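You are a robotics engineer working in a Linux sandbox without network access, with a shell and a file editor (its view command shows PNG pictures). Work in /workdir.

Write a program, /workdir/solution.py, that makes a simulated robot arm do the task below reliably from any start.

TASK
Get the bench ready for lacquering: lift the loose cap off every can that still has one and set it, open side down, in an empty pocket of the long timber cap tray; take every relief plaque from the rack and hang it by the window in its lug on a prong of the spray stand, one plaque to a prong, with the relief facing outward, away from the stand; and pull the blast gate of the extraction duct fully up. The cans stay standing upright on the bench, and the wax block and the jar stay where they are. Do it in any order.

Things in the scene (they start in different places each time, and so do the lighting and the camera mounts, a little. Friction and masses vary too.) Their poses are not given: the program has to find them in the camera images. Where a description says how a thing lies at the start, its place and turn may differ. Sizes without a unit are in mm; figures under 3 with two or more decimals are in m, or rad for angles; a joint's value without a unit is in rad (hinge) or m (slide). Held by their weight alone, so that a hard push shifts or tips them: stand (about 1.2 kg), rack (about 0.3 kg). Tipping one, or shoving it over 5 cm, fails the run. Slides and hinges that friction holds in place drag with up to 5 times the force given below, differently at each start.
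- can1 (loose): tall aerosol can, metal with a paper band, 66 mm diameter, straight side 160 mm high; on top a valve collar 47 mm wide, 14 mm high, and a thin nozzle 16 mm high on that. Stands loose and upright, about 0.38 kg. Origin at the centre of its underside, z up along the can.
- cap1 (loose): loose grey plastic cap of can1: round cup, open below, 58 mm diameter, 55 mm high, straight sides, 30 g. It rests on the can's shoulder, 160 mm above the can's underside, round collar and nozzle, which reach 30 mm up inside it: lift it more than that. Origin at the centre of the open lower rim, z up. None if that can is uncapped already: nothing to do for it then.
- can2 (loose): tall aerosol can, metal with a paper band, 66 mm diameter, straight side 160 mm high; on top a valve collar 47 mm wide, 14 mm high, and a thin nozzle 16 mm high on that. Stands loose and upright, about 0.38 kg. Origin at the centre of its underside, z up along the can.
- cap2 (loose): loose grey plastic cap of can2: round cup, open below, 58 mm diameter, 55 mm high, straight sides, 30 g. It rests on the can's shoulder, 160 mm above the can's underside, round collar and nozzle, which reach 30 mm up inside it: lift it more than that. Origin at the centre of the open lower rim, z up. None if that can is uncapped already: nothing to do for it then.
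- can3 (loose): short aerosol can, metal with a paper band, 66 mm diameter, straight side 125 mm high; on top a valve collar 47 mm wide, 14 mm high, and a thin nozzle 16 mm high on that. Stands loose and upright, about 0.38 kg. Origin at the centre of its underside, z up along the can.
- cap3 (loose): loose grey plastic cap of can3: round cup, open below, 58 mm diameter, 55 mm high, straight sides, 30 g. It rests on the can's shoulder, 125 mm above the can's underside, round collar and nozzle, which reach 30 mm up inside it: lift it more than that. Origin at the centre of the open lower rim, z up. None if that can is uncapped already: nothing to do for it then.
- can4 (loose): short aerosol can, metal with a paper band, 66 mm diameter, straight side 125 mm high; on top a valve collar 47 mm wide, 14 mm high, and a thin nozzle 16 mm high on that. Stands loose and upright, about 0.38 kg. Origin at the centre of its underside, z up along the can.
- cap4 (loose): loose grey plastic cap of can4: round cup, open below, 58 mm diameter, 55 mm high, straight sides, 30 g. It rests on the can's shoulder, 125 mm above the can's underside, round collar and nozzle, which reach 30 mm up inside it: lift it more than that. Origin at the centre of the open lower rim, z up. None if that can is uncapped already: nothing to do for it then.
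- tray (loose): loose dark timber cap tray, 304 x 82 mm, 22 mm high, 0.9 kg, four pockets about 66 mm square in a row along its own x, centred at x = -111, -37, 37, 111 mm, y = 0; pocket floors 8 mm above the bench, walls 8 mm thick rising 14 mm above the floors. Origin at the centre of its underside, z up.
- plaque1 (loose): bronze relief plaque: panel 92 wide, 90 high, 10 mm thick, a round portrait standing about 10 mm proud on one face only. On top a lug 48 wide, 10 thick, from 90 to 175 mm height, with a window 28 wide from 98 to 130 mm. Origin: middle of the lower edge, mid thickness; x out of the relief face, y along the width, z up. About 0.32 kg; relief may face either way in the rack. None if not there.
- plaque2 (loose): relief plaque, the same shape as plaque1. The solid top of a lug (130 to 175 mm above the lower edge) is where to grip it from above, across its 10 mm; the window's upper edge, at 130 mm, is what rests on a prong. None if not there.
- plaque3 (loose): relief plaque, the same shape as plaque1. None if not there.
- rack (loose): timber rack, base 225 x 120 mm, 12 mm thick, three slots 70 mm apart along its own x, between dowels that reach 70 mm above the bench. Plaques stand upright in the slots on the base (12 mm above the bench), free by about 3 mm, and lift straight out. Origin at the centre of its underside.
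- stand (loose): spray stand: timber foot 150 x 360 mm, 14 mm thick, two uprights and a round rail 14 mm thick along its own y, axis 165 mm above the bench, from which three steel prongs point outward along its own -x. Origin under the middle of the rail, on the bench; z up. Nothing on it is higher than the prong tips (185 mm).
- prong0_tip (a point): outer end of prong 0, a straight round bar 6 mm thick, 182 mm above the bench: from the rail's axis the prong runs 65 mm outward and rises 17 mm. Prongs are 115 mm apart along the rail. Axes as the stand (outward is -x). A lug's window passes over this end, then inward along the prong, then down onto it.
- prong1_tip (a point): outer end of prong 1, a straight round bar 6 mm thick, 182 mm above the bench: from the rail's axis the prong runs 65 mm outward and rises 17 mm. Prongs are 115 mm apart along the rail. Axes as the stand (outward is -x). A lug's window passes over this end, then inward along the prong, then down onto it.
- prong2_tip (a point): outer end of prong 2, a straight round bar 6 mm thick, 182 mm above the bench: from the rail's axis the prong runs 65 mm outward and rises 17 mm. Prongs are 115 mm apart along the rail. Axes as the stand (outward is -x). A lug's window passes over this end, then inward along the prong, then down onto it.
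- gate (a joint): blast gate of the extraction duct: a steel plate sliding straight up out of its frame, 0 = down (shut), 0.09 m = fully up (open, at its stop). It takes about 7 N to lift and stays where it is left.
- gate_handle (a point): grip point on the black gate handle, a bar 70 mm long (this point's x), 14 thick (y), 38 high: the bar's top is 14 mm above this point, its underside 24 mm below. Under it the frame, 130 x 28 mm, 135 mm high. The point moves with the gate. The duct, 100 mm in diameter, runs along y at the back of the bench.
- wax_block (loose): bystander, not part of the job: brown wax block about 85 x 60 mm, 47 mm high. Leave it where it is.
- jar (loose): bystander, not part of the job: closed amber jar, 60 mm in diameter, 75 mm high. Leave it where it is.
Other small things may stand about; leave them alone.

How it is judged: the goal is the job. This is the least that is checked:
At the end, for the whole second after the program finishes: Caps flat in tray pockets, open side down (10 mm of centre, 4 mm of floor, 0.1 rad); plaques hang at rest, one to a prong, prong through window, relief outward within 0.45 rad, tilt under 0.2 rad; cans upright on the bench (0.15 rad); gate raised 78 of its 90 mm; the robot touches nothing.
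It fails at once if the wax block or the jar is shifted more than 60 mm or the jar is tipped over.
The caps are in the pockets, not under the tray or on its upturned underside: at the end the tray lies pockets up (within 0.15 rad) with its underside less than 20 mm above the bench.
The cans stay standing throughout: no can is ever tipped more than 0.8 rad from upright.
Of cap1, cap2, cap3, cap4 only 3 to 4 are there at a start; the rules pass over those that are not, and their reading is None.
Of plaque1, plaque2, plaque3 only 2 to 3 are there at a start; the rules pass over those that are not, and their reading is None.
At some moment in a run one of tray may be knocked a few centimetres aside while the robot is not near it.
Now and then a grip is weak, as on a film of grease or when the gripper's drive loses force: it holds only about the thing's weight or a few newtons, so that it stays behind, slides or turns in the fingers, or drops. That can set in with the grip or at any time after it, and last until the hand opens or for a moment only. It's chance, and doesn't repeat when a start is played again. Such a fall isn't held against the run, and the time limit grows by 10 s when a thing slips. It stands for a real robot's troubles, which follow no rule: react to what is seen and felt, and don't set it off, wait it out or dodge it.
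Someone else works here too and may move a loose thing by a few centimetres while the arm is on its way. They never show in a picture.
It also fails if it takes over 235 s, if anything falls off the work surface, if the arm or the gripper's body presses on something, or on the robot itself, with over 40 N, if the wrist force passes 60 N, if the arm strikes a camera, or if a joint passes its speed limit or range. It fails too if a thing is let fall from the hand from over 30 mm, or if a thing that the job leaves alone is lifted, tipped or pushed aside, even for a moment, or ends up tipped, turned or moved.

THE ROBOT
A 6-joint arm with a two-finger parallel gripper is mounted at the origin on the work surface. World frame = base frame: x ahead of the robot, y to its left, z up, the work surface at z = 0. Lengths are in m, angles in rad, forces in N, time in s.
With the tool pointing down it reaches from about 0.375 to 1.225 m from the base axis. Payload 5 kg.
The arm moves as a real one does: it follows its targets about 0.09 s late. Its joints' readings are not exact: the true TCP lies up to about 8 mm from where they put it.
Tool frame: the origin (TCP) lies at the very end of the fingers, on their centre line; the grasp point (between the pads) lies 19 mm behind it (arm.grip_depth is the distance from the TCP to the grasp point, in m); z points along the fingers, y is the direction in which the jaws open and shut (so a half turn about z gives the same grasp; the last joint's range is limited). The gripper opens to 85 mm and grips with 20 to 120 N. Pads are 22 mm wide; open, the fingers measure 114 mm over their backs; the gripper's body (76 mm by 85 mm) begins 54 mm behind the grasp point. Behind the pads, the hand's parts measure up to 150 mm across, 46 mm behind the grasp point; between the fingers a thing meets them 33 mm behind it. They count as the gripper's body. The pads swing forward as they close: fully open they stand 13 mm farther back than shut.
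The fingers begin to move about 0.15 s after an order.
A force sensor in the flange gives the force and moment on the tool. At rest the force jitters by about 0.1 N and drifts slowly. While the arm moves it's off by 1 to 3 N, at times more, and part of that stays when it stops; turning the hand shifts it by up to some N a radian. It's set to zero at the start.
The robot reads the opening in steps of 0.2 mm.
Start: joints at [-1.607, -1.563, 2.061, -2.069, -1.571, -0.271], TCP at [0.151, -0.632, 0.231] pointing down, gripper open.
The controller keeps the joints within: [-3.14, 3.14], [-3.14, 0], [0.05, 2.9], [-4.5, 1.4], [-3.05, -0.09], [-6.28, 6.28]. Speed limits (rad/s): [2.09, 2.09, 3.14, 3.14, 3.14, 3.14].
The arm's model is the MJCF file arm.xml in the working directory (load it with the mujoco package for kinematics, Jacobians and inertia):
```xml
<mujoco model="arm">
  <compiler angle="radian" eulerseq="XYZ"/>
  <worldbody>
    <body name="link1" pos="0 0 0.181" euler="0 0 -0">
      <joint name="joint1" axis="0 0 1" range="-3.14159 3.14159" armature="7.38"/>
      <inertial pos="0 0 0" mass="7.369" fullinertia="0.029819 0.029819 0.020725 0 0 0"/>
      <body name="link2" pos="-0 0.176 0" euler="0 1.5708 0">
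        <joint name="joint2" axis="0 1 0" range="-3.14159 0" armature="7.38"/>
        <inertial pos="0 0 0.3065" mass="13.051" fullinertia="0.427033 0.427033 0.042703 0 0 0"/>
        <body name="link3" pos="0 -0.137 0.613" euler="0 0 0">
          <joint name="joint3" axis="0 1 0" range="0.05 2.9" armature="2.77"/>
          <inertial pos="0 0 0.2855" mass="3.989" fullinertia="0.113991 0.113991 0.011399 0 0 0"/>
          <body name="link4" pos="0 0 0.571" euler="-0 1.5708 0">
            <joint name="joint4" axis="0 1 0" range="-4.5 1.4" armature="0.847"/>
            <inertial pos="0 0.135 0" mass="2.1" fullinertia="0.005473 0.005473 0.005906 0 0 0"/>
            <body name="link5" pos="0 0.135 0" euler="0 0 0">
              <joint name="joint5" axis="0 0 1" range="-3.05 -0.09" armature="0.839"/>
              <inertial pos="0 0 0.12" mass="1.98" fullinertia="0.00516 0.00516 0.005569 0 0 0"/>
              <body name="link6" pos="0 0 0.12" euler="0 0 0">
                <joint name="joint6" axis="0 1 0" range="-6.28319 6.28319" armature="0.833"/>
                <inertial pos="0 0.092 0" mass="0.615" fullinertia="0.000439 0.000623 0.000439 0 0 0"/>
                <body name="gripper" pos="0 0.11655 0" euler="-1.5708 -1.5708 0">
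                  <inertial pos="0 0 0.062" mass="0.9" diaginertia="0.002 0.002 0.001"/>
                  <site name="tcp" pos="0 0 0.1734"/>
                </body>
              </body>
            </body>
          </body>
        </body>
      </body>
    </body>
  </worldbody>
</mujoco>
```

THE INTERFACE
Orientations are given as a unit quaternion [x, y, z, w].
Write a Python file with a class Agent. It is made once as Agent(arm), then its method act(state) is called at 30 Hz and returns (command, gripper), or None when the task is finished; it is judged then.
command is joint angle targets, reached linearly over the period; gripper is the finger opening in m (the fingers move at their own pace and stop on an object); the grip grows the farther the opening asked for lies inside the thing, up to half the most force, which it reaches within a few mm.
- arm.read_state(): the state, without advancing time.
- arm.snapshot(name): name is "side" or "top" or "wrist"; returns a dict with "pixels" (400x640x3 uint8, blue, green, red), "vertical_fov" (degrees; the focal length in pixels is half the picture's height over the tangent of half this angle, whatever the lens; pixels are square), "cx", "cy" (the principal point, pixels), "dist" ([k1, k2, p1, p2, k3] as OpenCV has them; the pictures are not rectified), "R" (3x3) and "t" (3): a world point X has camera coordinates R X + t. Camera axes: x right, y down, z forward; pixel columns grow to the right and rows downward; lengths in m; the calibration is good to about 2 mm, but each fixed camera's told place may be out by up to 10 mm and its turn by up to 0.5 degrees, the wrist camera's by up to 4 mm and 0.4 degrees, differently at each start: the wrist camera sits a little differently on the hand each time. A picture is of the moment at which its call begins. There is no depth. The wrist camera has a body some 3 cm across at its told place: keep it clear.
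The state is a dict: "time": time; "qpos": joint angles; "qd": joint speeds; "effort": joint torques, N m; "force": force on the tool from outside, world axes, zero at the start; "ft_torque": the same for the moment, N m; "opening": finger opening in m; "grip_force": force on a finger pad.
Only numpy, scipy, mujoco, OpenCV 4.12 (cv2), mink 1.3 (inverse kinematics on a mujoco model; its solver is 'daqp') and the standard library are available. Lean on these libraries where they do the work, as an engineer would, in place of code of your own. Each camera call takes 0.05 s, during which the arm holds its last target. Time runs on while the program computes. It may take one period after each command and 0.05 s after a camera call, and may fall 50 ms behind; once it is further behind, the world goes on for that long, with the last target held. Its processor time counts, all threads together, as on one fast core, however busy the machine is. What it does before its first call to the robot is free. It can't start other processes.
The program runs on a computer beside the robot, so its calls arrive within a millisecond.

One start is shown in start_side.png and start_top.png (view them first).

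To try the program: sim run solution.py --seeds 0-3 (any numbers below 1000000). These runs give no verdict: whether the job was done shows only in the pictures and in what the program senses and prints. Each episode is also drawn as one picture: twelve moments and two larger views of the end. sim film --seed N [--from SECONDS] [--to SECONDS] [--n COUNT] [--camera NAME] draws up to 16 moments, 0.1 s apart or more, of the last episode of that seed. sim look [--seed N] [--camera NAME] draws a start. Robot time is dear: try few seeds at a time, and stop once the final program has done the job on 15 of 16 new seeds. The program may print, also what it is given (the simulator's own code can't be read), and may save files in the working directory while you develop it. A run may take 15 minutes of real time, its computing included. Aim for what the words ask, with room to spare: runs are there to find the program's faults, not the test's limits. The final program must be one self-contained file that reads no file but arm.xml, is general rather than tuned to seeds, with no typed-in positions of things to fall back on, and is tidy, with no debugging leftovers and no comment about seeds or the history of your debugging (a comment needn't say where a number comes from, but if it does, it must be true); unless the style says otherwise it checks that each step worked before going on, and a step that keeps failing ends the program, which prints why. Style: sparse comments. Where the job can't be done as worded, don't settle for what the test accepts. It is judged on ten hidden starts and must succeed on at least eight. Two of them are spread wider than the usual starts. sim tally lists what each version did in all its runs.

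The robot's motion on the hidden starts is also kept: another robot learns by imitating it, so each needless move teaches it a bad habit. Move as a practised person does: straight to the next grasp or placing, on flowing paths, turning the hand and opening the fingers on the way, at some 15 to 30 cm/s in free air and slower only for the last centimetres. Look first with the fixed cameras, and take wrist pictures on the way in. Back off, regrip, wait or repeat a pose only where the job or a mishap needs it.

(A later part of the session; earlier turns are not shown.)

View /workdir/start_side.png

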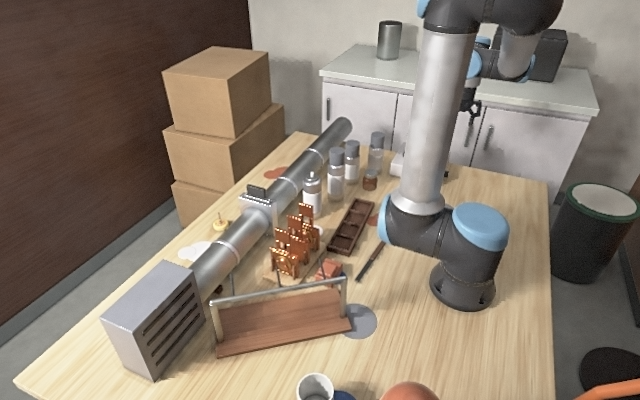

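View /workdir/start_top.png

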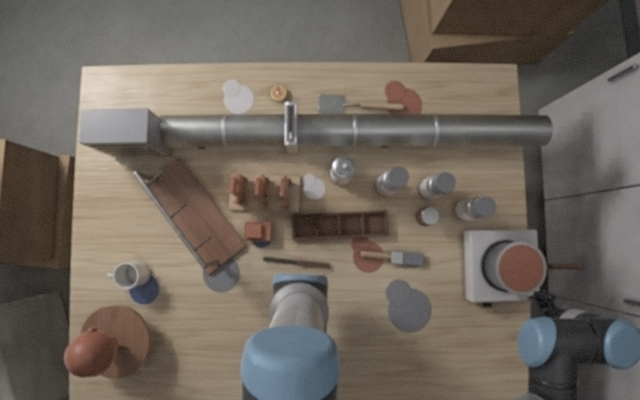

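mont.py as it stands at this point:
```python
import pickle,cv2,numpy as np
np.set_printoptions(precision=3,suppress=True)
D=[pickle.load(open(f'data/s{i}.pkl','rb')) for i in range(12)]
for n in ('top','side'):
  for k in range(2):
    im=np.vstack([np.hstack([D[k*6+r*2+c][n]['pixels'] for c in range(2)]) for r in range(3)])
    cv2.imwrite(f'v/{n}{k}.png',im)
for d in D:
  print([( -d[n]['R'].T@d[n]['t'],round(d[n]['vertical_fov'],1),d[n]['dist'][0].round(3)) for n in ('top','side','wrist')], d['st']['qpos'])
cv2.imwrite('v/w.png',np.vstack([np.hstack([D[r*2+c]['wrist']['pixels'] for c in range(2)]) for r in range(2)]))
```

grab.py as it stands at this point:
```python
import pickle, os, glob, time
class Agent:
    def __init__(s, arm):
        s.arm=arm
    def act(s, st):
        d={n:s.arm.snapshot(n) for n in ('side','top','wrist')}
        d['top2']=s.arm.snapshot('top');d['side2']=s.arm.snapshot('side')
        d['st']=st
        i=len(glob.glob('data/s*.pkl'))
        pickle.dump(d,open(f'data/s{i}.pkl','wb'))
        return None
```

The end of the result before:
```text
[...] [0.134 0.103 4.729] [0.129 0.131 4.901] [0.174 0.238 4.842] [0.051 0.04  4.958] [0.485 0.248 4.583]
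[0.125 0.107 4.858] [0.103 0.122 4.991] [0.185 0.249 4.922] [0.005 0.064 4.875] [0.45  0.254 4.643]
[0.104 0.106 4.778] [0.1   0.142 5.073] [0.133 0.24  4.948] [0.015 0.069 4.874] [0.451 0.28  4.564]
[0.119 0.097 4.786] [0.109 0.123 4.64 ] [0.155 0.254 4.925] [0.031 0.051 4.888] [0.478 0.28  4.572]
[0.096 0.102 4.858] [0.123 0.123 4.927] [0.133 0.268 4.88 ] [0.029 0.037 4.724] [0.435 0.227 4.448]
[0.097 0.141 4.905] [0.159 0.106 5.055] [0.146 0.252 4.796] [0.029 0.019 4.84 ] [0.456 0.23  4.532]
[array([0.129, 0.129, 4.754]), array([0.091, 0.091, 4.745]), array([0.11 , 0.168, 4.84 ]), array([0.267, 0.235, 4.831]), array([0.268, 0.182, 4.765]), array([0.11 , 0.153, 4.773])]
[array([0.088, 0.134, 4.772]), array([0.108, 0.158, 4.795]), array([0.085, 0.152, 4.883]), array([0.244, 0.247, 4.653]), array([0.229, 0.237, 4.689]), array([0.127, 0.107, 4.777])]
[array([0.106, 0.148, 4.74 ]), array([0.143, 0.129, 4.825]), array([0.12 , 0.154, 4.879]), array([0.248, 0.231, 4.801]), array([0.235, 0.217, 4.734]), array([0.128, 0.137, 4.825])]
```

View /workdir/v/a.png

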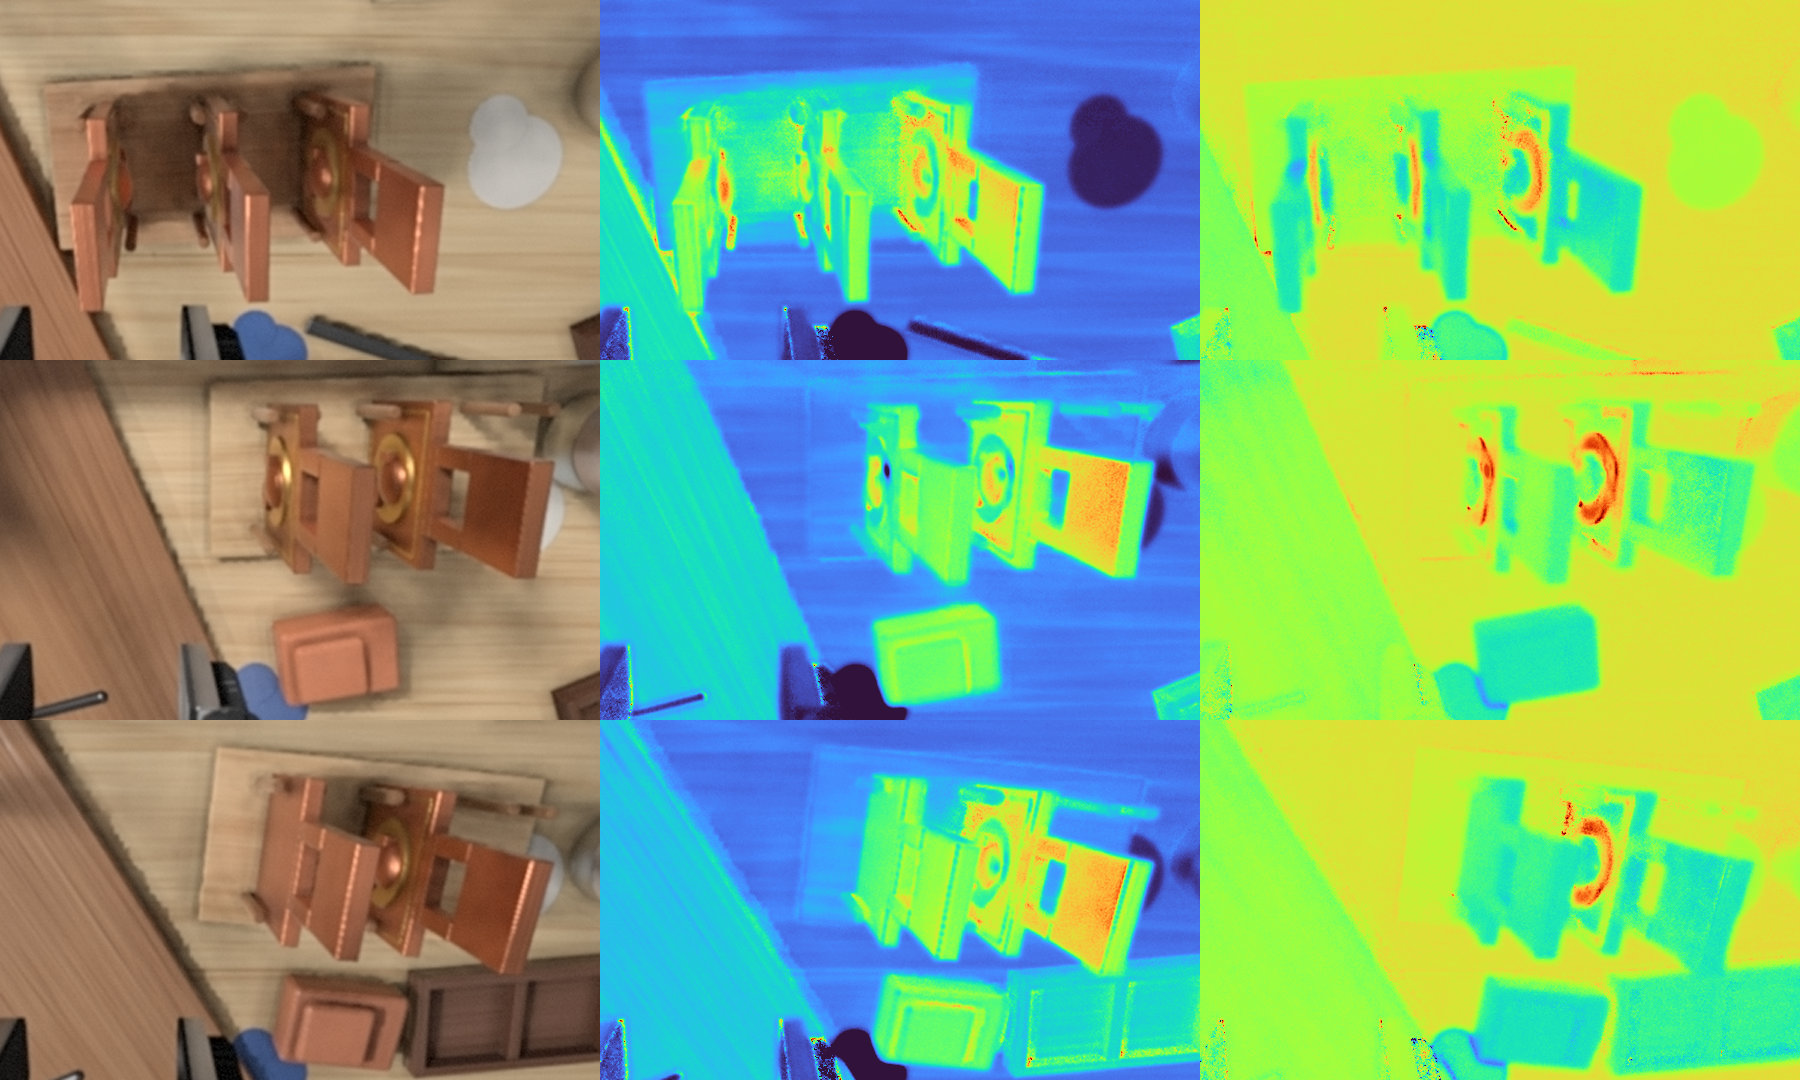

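```bash
cd /workdir; cat > p1.py <<'E'
"""Uncaps the cans, hangs the plaques and opens the blast gate.

Things are found by fitting their known outlines to the pictures: roughly with
the fixed cameras, then closely with the wrist camera on the way in.
"""
import itertools
import os
from collections import deque
from functools import cached_property

import cv2
import mink
import mujoco
import numpy as np
from scipy.spatial.transform import Rotation
from scipy.special import expit

cv2.setNumThreads(1)

DT = 1 / 30
UP = np.array([0.0, 0.0, 1.0])
CAN_HEIGHTS = (0.125, 0.160)
CAP_HEIGHT = 0.055
POCKETS = (-0.111, -0.037, 0.037, 0.111)
POCKET_FLOOR = 0.008
RACK_FLOOR = 0.012
SLOT_PITCH = 0.070
PLAQUE_HEIGHT = 0.175
PRONGS = (-0.115, 0.0, 0.115)
HANDLE_TOP = 0.173
GATE_TRAVEL = 0.090


class Failure(Exception):
    pass


# ---------------------------------------------------------------- geometry

def frame(xyz=(0, 0, 0), yaw=0.0):
    c, s = np.cos(yaw), np.sin(yaw)
    T = np.eye(4)
    T[:2, :2] = [[c, -s], [s, c]]
    T[:3, 3] = xyz
    return T


def twist(d):
    T = frame(d[:3])
    T[:3, :3] = Rotation.from_rotvec(d[3:]).as_matrix()
    return T


def tool_frame(pose):
    """Tool pointing down, from (x, y, z, heading of the tool's x)."""
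    return frame(pose[:3], pose[3]) @ np.diag([1.0, -1.0, -1.0, 1.0])


def apply(T, points):
    return np.asarray(points) @ T[:3, :3].T + T[:3, 3]


def heading(T):
    return np.arctan2(T[1, 0], T[0, 0])


def wrap(angle, period=2 * np.pi):
    return (angle + period / 2) % period - period / 2


def unit(v):
    return v / (np.linalg.norm(v, axis=-1, keepdims=True) + 1e-12)


def grid(*axes):
    return np.stack(np.meshgrid(*axes, indexing='ij'), -1).reshape(-1, len(axes)).astype(float)


def span(half, step):
    n = round(half / step)
    return np.arange(-n, n + 1) * step


def circle(radius, n):
    a = np.arange(n) * 2 * np.pi / n
    return radius * np.c_[np.cos(a), np.sin(a), np.zeros(n)]


def along(a, b, step):
    n = max(2, round(np.linalg.norm(b - a) / step))
    return a + (b - a) * ((np.arange(n) + 0.5) / n)[:, None], np.tile(unit(b - a), (n, 1))


class Shape:
    """Boxes (x0, x1, y0, y1, z0, z1), rods (end, end, radius) and coloured patches, in mm."""

    def __init__(self, boxes=(), rods=(), patches=None, step=6, rims=False):
        self.step = step / 1000
        self.boxes = np.reshape(boxes, (-1, 3, 2)) / 1000
        self.rods = [(np.array(a) / 1000, np.array(b) / 1000, r / 1000) for a, b, r in rods]
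        self.patches = {k: np.array(v) / 1000 for k, v in (patches or {}).items()}
        edges = [(np.zeros((0, 3)), np.zeros((0, 3)))] + list(self.box_edges())
        for a, b, r in self.rods if rims else ():
            ring = circle(r, round(2 * np.pi * r / self.step))
            edges += [(ring + end, unit(np.cross(UP, ring))) for end in (a, b)]
        self.points, self.tangents = map(np.vstack, zip(*edges))

    def inside(self, p):
        return ((p[:, None] > self.boxes[..., 0]) & (p[:, None] < self.boxes[..., 1])).all(2).any(1)

    def box_edges(self):
        for box, k, i, j in itertools.product(self.boxes, range(3), (0, 1), (0, 1)):
            u, v = (k + 1) % 3, (k + 2) % 3
            ends = box.T.copy()
            ends[:, u], ends[:, v] = box[u, i], box[v, j]
            p, t = along(*ends, self.step)
            du, dv = np.eye(3)[u] * (i - 0.5) * 1e-3, np.eye(3)[v] * (j - 0.5) * 1e-3
            sharp = ~(self.inside(p + du - dv) | self.inside(p - du + dv) | self.inside(p + du + dv))
            yield p[sharp], t[sharp]

    def outline(self, eye):
        edges = [(self.points, self.tangents)]
        for a, b, r in self.rods:
            axis = unit(b - a)
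            out = eye - a - axis * ((eye - a) @ axis)
            c = min(r / (np.linalg.norm(out) + 1e-9), 1.0)
            side = np.cross(axis, unit(out)) * np.sqrt(1 - c * c)
            p, t = along(a, b, 2 * self.step)
            edges += [(p + r * (c * unit(out) + s * side), t) for s in (-1, 1)]
        return map(np.vstack, zip(*edges))

    def mjcf(self):
        def text(*v):
            return ' '.join(map(str, np.hstack(v)))
        geoms = [f'<geom type="box" pos="{text(b.mean(1))}" size="{text(np.ptp(b, axis=1) / 2)}"/>'
                 for b in self.boxes]
        geoms += [f'<geom type="cylinder" fromto="{text(a, b)}" size="{r}"/>' for a, b, r in self.rods]
        return '<body mocap="true">' + ''.join(geoms) + '</body>'


# A can's origin is at its shoulder, like its cap's; a short can's model sinks into the bench.
CAN = Shape(rods=[((0, 0, -160), (0, 0, 0), 33), ((0, 0, 0), (0, 0, 14), 23.5), ((0, 0, 14), (0, 0, 30), 6)],
            patches={'grey': np.vstack([circle(20, 8) + (0, 0, 14)] +
                                       [circle(33, 8) + (0, 0, z) for z in (-45, -70, -95)])},
            step=6, rims=True)
CAP = Shape(rods=[((0, 0, 0), (0, 0, 55), 29)], step=3, rims=True,
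            patches={'plain': np.vstack([circle(5, 4), circle(12, 6), circle(20, 10)]) + (0, 0, 55)})
JAR = Shape(rods=[((0, 0, 0), (0, 0, 62), 30), ((0, 0, 62), (0, 0, 75), 26)], rims=True,
            patches={'grey': circle(16, 8) + (0, 0, 75)})
TRAY = Shape(boxes=[(-152, 152, -41, 41, 0, 8), (-152, 152, -41, -33, 8, 22), (-152, 152, 33, 41, 8, 22)] +
             [(x - 4, x + 4, -33, 33, 8, 22) for x in (-148, -74, 0, 74, 148)],
             patches={'dark': grid(span(148, 18.5), (-37, 37), [22])}, step=7)
PLAQUE = Shape(boxes=[(-5, 5, -46, 46, 0, 90), (-5, 5, -24, 24, 90, 98), (-5, 5, -24, -14, 98, 130),
                      (-5, 5, 14, 24, 98, 130), (-5, 5, -24, 24, 130, 175)],
               patches={'bronze': np.vstack([grid([0], span(20, 8), [175]), grid([0], (-40, -32, 32, 40), [90]),
                                             grid((-5, 5), (-16, 0, 16), (140, 160)),
                                             grid((-5, 5), (-36, 0, 36), [80])])}, step=4)
STAND = Shape(boxes=[(-110, 40, -180, 180, 0, 14)],
              rods=[((0, -168, 165), (0, 168, 165), 7)] + [((0, y, 165), (-65, y, 182), 3) for y in (-115, 0, 115)],
              patches={'timber': grid((-100, -60, -20, 30), span(168, 42), [14]),
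                       'grey': grid([0], span(150, 15), [172])}, step=4)
FRAME = Shape(boxes=[(-65, 65, -14, 14, 0, 135)], step=6,
              patches={'grey': grid((-60, -50, 50, 60), (-10, 10), [135])})
HANDLE = Shape(boxes=[(-35, 35, -7, 7, -38, 0)], step=3,
               patches={'black': grid(span(30, 6), (-2, 2), [0])})
DUCT = Shape(rods=[((0, -700, 62), (0, 700, 62), 50)])
PALM = Shape(boxes=[(-38, 38, -43, 43, -135, -80)])
FINGER = Shape(boxes=[(-13, 13, -1.5, 9, -40, 1.5), (-10, 10, 0, 16, -40, -8), (-16, 16, -5, 42, -75, -36),
                      (-20, 20, -20, 0, -75, -52)])


class Thing:
    def __init__(self, shape):
        self.shape = shape
        self.pose = None

    @property
    def position(self):
        return self.pose[:3, 3]


def pad_setback(opening):
    return 0.057 - np.sqrt(0.057 ** 2 - (opening / 2 - 0.005) ** 2)


# ------------------------------------------------------------------ vision

class View:
    def __init__(self, shot):
        self.pixels = shot['pixels']
        self.height, self.width = self.pixels.shape[:2]
        self.focal = self.height / 2 / np.tan(np.radians(shot['vertical_fov']) / 2)
        self.centre = np.array([shot['cx'], shot['cy']])
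        self.dist = shot['dist']
        self.extrinsic = frame(shot['t'])
        self.extrinsic[:3, :3] = shot['R']
        self.maps = {}

    @property
    def eye(self):
        return -self.extrinsic[:3, :3].T @ self.extrinsic[:3, 3]

    def project(self, points):
        p = apply(self.extrinsic.astype(points.dtype), points)
        depth = np.maximum(p[..., 2], 1e-3)
        x, y = p[..., 0] / depth, p[..., 1] / depth
        k1, k2, p1, p2, k3 = map(float, self.dist)
        r = np.minimum(x * x + y * y, 2.0)
        gain = 1 + r * (k1 + r * (k2 + r * k3)) + 2 * p1 * y + 2 * p2 * x
        return (np.stack([x * gain + p2 * r, y * gain + p1 * r], -1) * float(self.focal)
                + self.centre.astype(points.dtype))

    def normals(self, points, tangents):
        uv = self.project(points)
        d = self.project(points + 1e-3 * tangents) - uv
        return uv, unit(d)[:, ::-1] * (-1, 1)

    def contains(self, uv, border=4):
        return ((uv > border) & (uv < (self.width - border, self.height - border))).all(-1)

    @staticmethod
    def sample(image, uv):
        return cv2.remap(image, np.asarray(uv, np.float32), None, cv2.INTER_LINEAR)

    @cached_property
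    def image(self):
        image = cv2.GaussianBlur(self.pixels.astype(np.float32), (0, 0), 0.7)
        return image * np.float32(130 / np.percentile(image[::8, ::8, 1], 65))

    @cached_property
    def tones(self):
        blue, green, red = cv2.split(cv2.log(self.image + 4))
        return red - green, green - blue, green - np.float32(np.log(130))

    @cached_property
    def tensor(self):
        """Edge strength, and its direction as a doubled angle."""
        gx, gy = (cv2.Sobel(self.image, cv2.CV_32F, *d, scale=1 / 8) for d in ((1, 0), (0, 1)))
        mix = np.array([[1, -0.5, 0], [0, 0.6, 0], [0, -0.5, 1], [1.5, -1.5, 0]], np.float32)
        gx, gy = cv2.transform(gx, mix), cv2.transform(gy, mix)
        xx, yy, xy = (cv2.transform(m, np.ones((1, 4), np.float32)) for m in (gx * gx, gy * gy, gx * gy))
        return xx + yy, xx - yy, 2 * xy

    def edge_map(self, blur):
        if blur not in self.maps:
            power, c, s = self.tensor
            self.maps[blur] = cv2.GaussianBlur(cv2.merge([c / (power + 30), s / (power + 30)]), (0, 0), blur)
        return self.maps[blur]

    def colour(self, name):
        if name not in self.maps:
            red, yellow, light = self.tones
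            rules = {
                'grey': lambda: (0.13 - red - yellow) * 40,
                'plain': lambda: np.minimum((0.13 - red - yellow) * 40, (12 - self.tensor[0]) / 4),
                'dark': lambda: np.minimum((-0.45 - light) * 10, (red - 0.05) * 30),
                'black': lambda: np.minimum((-0.25 - light) * 8, (0.2 - red - yellow) * 20),
                'timber': lambda: np.minimum((red - 0.19) * 50, (light + 0.9) * 10),
                'bronze': lambda: (red - 0.28) * 25,
            }
            self.maps[name] = expit(rules[name]())
        return self.maps[name]


class Scene:
    """What is known of the bench, with ray casting to tell which outlines a camera can see."""

    def __init__(self):
        self.cans = [Thing(CAN) for _ in range(4)]
        self.caps = [Thing(CAP) for _ in range(4)]
        self.plaques = [Thing(PLAQUE) for _ in range(3)]
        self.tray, self.stand, self.jar = Thing(TRAY), Thing(STAND), Thing(JAR)
        self.frame, self.handle, self.duct = Thing(FRAME), Thing(HANDLE), Thing(DUCT)
        self.hand = [Thing(PALM), Thing(FINGER), Thing(FINGER)]
        self.things = [*self.cans, *self.caps, *self.plaques, self.tray, self.stand, self.jar,
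                       self.frame, self.handle, self.duct, *self.hand]
        bodies = ''.join(t.shape.mjcf() for t in self.things)
        self.model = mujoco.MjModel.from_xml_string(f'<mujoco><worldbody>{bodies}</worldbody></mujoco>')
        self.data = mujoco.MjData(self.model)

    def place_hand(self, tool, opening):
        self.hand[0].pose = tool
        for finger, yaw in zip(self.hand[1:], (0, np.pi)):
            finger.pose = tool @ frame(yaw=yaw) @ frame((0, opening / 2, -pad_setback(opening)))

    def visible(self, view, points):
        for i, thing in enumerate(self.things):
            pose = frame((0, 0, -9)) if thing.pose is None else thing.pose
            self.data.mocap_pos[i] = pose[:3, 3]
            mujoco.mju_mat2Quat(self.data.mocap_quat[i], pose[:3, :3].ravel())
        mujoco.mj_kinematics(self.model, self.data)
        seen = view.contains(view.project(points)) & (points[:, 2] > -0.008)
        rays = points[seen] - view.eye
        n = len(rays)
        if n:
            hit = np.zeros(n)
            mujoco.mj_multiRay(self.model, self.data, view.eye, unit(rays).ravel(), None, True, -1,
                               np.zeros(n, np.int32), hit, None, n, 3.0)
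            seen[seen] = (hit < 0) | (hit > np.linalg.norm(rays, axis=1) - 0.003)
        return seen

    def outline(self, group, view):
        """Visible edge points and their tangents, in the frame of the group's first thing."""
        points, tangents = [], []
        for thing in group:
            p, t = thing.shape.outline(apply(np.linalg.inv(thing.pose), view.eye))
            points.append(apply(thing.pose, p))
            tangents.append(t @ thing.pose[:3, :3].T)
        points, tangents = np.vstack(points), np.vstack(tangents)
        across = np.linalg.norm(np.cross(tangents, unit(points - view.eye)), axis=1) > 0.2
        keep = self.visible(view, points) & across
        home = np.linalg.inv(group[0].pose)
        return apply(home, points[keep]), tangents[keep] @ home[:3, :3].T

    def score(self, group, view, offsets, blur=1.5, budget=120):
        """Edge and colour agreement for each (x, y, z, yaw) offset of the group."""
        pose, home = group[0].pose, np.linalg.inv(group[0].pose)
        points, tangents = self.outline(group, view)
        every = max(1, round(len(points) / budget))
        points, tangents = points[::every], tangents[::every]
        patches = []
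        for thing in group:
            for name, patch in thing.shape.patches.items():
                patch = apply(thing.pose, patch)
                patch = patch[self.visible(view, patch)]
                if len(patch):
                    patches.append((view.colour(name), apply(home, patch)))
        total = np.zeros(len(offsets))
        if len(points) < 10:
            return total
        for yaw in np.unique(offsets[:, 3]):
            rows = offsets[:, 3] == yaw
            turned = pose @ frame(yaw=yaw)
            shift = (offsets[rows, :3] @ pose[:3, :3].T)[:, None].astype(np.float32)
            world = apply(turned, points)
            nx, ny = view.normals(world, tangents @ turned[:3, :3].T)[1].T
            edge = view.sample(view.edge_map(blur), view.project(world.astype(np.float32) + shift))
            total[rows] = (edge[..., 0] @ (nx * nx - ny * ny) + edge[..., 1] @ (2 * nx * ny)) / len(points)
            for image, patch in patches:
                uv = view.project(apply(turned, patch).astype(np.float32) + shift)
                total[rows] += 0.5 * view.sample(image, uv).mean(1) / len(patches)
        return total

    @staticmethod
    def move(group, pose):
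        change = pose @ np.linalg.inv(group[0].pose)
        for thing in group:
            thing.pose = change @ thing.pose

    def search(self, group, views, offsets, blur=1.5):
        total = sum(self.score(group, view, offsets, blur) for view in views)
        best = offsets[total.argmax()]
        self.move(group, group[0].pose @ frame(best[:3], best[3]))
        return total.max() / len(views)

    def refine(self, group, view, slack, reaches=(6, 3, 2)):
        """Pull the group onto the picture's edges; returns the share of its outline that matches."""
        quality = 0.0
        for stage in (reaches[:1], reaches[1:]):
            points, tangents = self.outline(group, view)
            if len(points) < 20:
                return 0.0
            pose, quality = align(view, group[0].pose, points, tangents, slack, stage)
            self.move(group, pose)
        return quality


def align(view, pose, points, tangents, slack, reaches):
    """Robust fit of edge points to a picture; slack is the prior spread of each of the six freedoms."""
    free = np.flatnonzero(slack)
    prior = np.diag(3.0 / np.asarray(slack, float)[free] ** 2)
    for reach in reaches:
        world = apply(pose, points)
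        uv, normal = view.normals(world, tangents @ pose[:3, :3].T)
        steps = span(reach + 1, 0.5)
        profile = view.sample(view.image, uv[:, None] + normal[:, None] * steps[:, None])
        slope = profile[:, 2:] - profile[:, :-2]
        slope = np.sqrt(slope.mean(2) ** 2 + 9 * slope.var(2))
        middle = slope[:, 1:-1]
        peaks = (middle >= slope[:, :-2]) & (middle > slope[:, 2:])
        merit = peaks * middle / (middle + 8) * np.exp(-0.5 * (steps[2:-2] / reach) ** 2)
        rows, k = np.arange(len(points)), merit.argmax(1) + 1
        before, peak, after = slope[rows, k - 1], slope[rows, k], slope[rows, k + 1]
        gap = steps[k + 1] + 0.25 * np.clip((after - before) / (2 * peak - before - after + 1e-6), -1, 1)
        strength = peaks.any(1) * peak ** 2 / (peak ** 2 + 16)
        jac = np.stack([((view.project(apply(pose @ twist(1e-4 * np.eye(6)[i]), points)) - uv) * normal).sum(1)
                        for i in free], 1) / 1e-4
        d = np.zeros(len(free))
        for scale in np.geomspace(reach, reach / 4, 6):
            w = strength / (1 + ((gap - jac @ d) / scale) ** 2) ** 2
            d = np.linalg.solve((jac.T * w) @ jac + prior, (jac.T * w) @ gap)
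        step = np.zeros(6)
        step[free] = d
        pose = pose @ twist(step)
    return pose, float(np.mean(strength * (np.abs(gap - jac @ d) < 1.0)))


def wrist_correction(view, tool, opening):
    """Shift, in the tool frame, that brings the modelled fingertips onto the pictured ones."""
    y, z = opening / 2, -pad_setback(opening)
    edges = []
    for s in (-1, 1):
        corners = np.array([(0.011, s * (y + 0.007), z), (0.011, s * y, z),
                            (-0.011, s * y, z), (-0.011, s * y, z - 0.02)])
        edges += [along(a, b, 0.001) for a, b in zip(corners, corners[1:])]
    points, tangents = map(np.vstack, zip(*edges))
    nx, ny = view.normals(apply(tool, points), tangents @ tool[:3, :3].T)[1].T
    shifts = grid(*[span(0.007, 0.001)] * 3)
    edge = view.sample(view.edge_map(1.5), view.project(apply(tool, points + shifts[:, None])))
    best = shifts[(edge[..., 0] @ (nx * nx - ny * ny) + edge[..., 1] @ (2 * nx * ny)).argmax()]
    pose, quality = align(view, tool @ frame(best), points, tangents, (0.005, 0.005, 0.005, 0, 0, 0), (3, 2, 2))
    return np.linalg.inv(tool) @ pose, quality
E
cat > dev.py <<'E'
import pickle,cv2,numpy as np,mujoco,time,glob
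np.set_printoptions(precision=4,suppress=True,linewidth=200)
_m=mujoco.MjModel.from_xml_path('arm.xml');_d=mujoco.MjData(_m)
def fk(q):
    _d.qpos[:]=q;mujoco.mj_kinematics(_m,_d);T=np.eye(4);T[:3,3]=_d.site_xpos[0];T[:3,:3]=_d.site_xmat[0].reshape(3,3);return T
def draw(sc,view,things=None,k=2,im=None,col=(0,255,0)):
    if im is None: im=cv2.resize(view.pixels,None,fx=k,fy=k,interpolation=cv2.INTER_CUBIC)
    for t in things or sc.things:
        if t.pose is None: continue
        p,_=sc.outline([t],view)
        if len(p)==0: continue
        for u in view.project(p@t.pose[:3,:3].T+t.pose[:3,3]):
            x,y=np.round((u+.5)*k-.5).astype(int); im[y:y+1+(k>2),x:x+1+(k>2)]=col
    return im
def sheet(ims,n,name='v/a.png'):
    ims=list(ims)
    while len(ims)%n: ims.append(ims[0]*0)
    cv2.imwrite(name,np.vstack([np.hstack(ims[i:i+n]) for i in range(0,len(ims),n)]))
def starts():
    return [pickle.load(open(f'data/s{i}.pkl','rb')) for i in range(len(glob.glob('data/s*.pkl')))]
E
cat > t6.py <<'E'
from dev import *; from p1 import *
D=starts();o=[]
for d in D:
    t=time.time();v=View(d['wrist']);T=fk(d['st']['qpos']);c,q=wrist_correction(v,T,d['st']['opening']);print(c[:3,3]*1000,q,time.time()-t);o.append(c[:3,3])
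print(np.mean(o,0),np.std(o,0))
ims=[]
for d in (D[0],D[3],D[5],D[6]):
  for n in ('top','side'):
    v=View(d[n]);ims.append(np.hstack([v.colour(c)[100:360,120:520]*255 for c in ('grey','dark','black','timber','bronze')]).astype('u1'))
sheet(ims,1)
E
python t6.py
```

View /workdir/v/a.png

```text
[-1.2399  1.8676 -0.4672] 0.8095502853393555 0.6960406303405762
[-2.0185  1.0058  1.908 ] 0.8154129385948181 0.1112220287322998
[ 1.2588  0.6877 -0.7351] 0.8079946637153625 0.08830046653747559
[-0.7557 -2.1251  0.3356] 0.7997288703918457 0.0982062816619873
[1.4158 0.6258 4.1145] 0.793902575969696 0.12208890914916992
[3.7679 1.4304 3.0369] 0.7851387858390808 0.09913349151611328
[ 0.9361  1.8218 -1.8047] 0.7933986186981201 0.11553955078125
[ 0.7476 -0.4988  0.1305] 0.774560272693634 0.10285639762878418
[ 0.0434 -0.8902  0.573 ] 0.7849597334861755 0.10274982452392578
[-1.4466 -1.8938  2.6704] 0.7766113877296448 0.09270644187927246
[0.7458 2.1274 0.4596] 0.819919764995575 0.07143449783325195
[-2.1421  1.6098  2.7073] 0.8015010356903076 0.08234906196594238
[0.0001 0.0005 0.0011] [0.0016 0.0014 0.0017]
```

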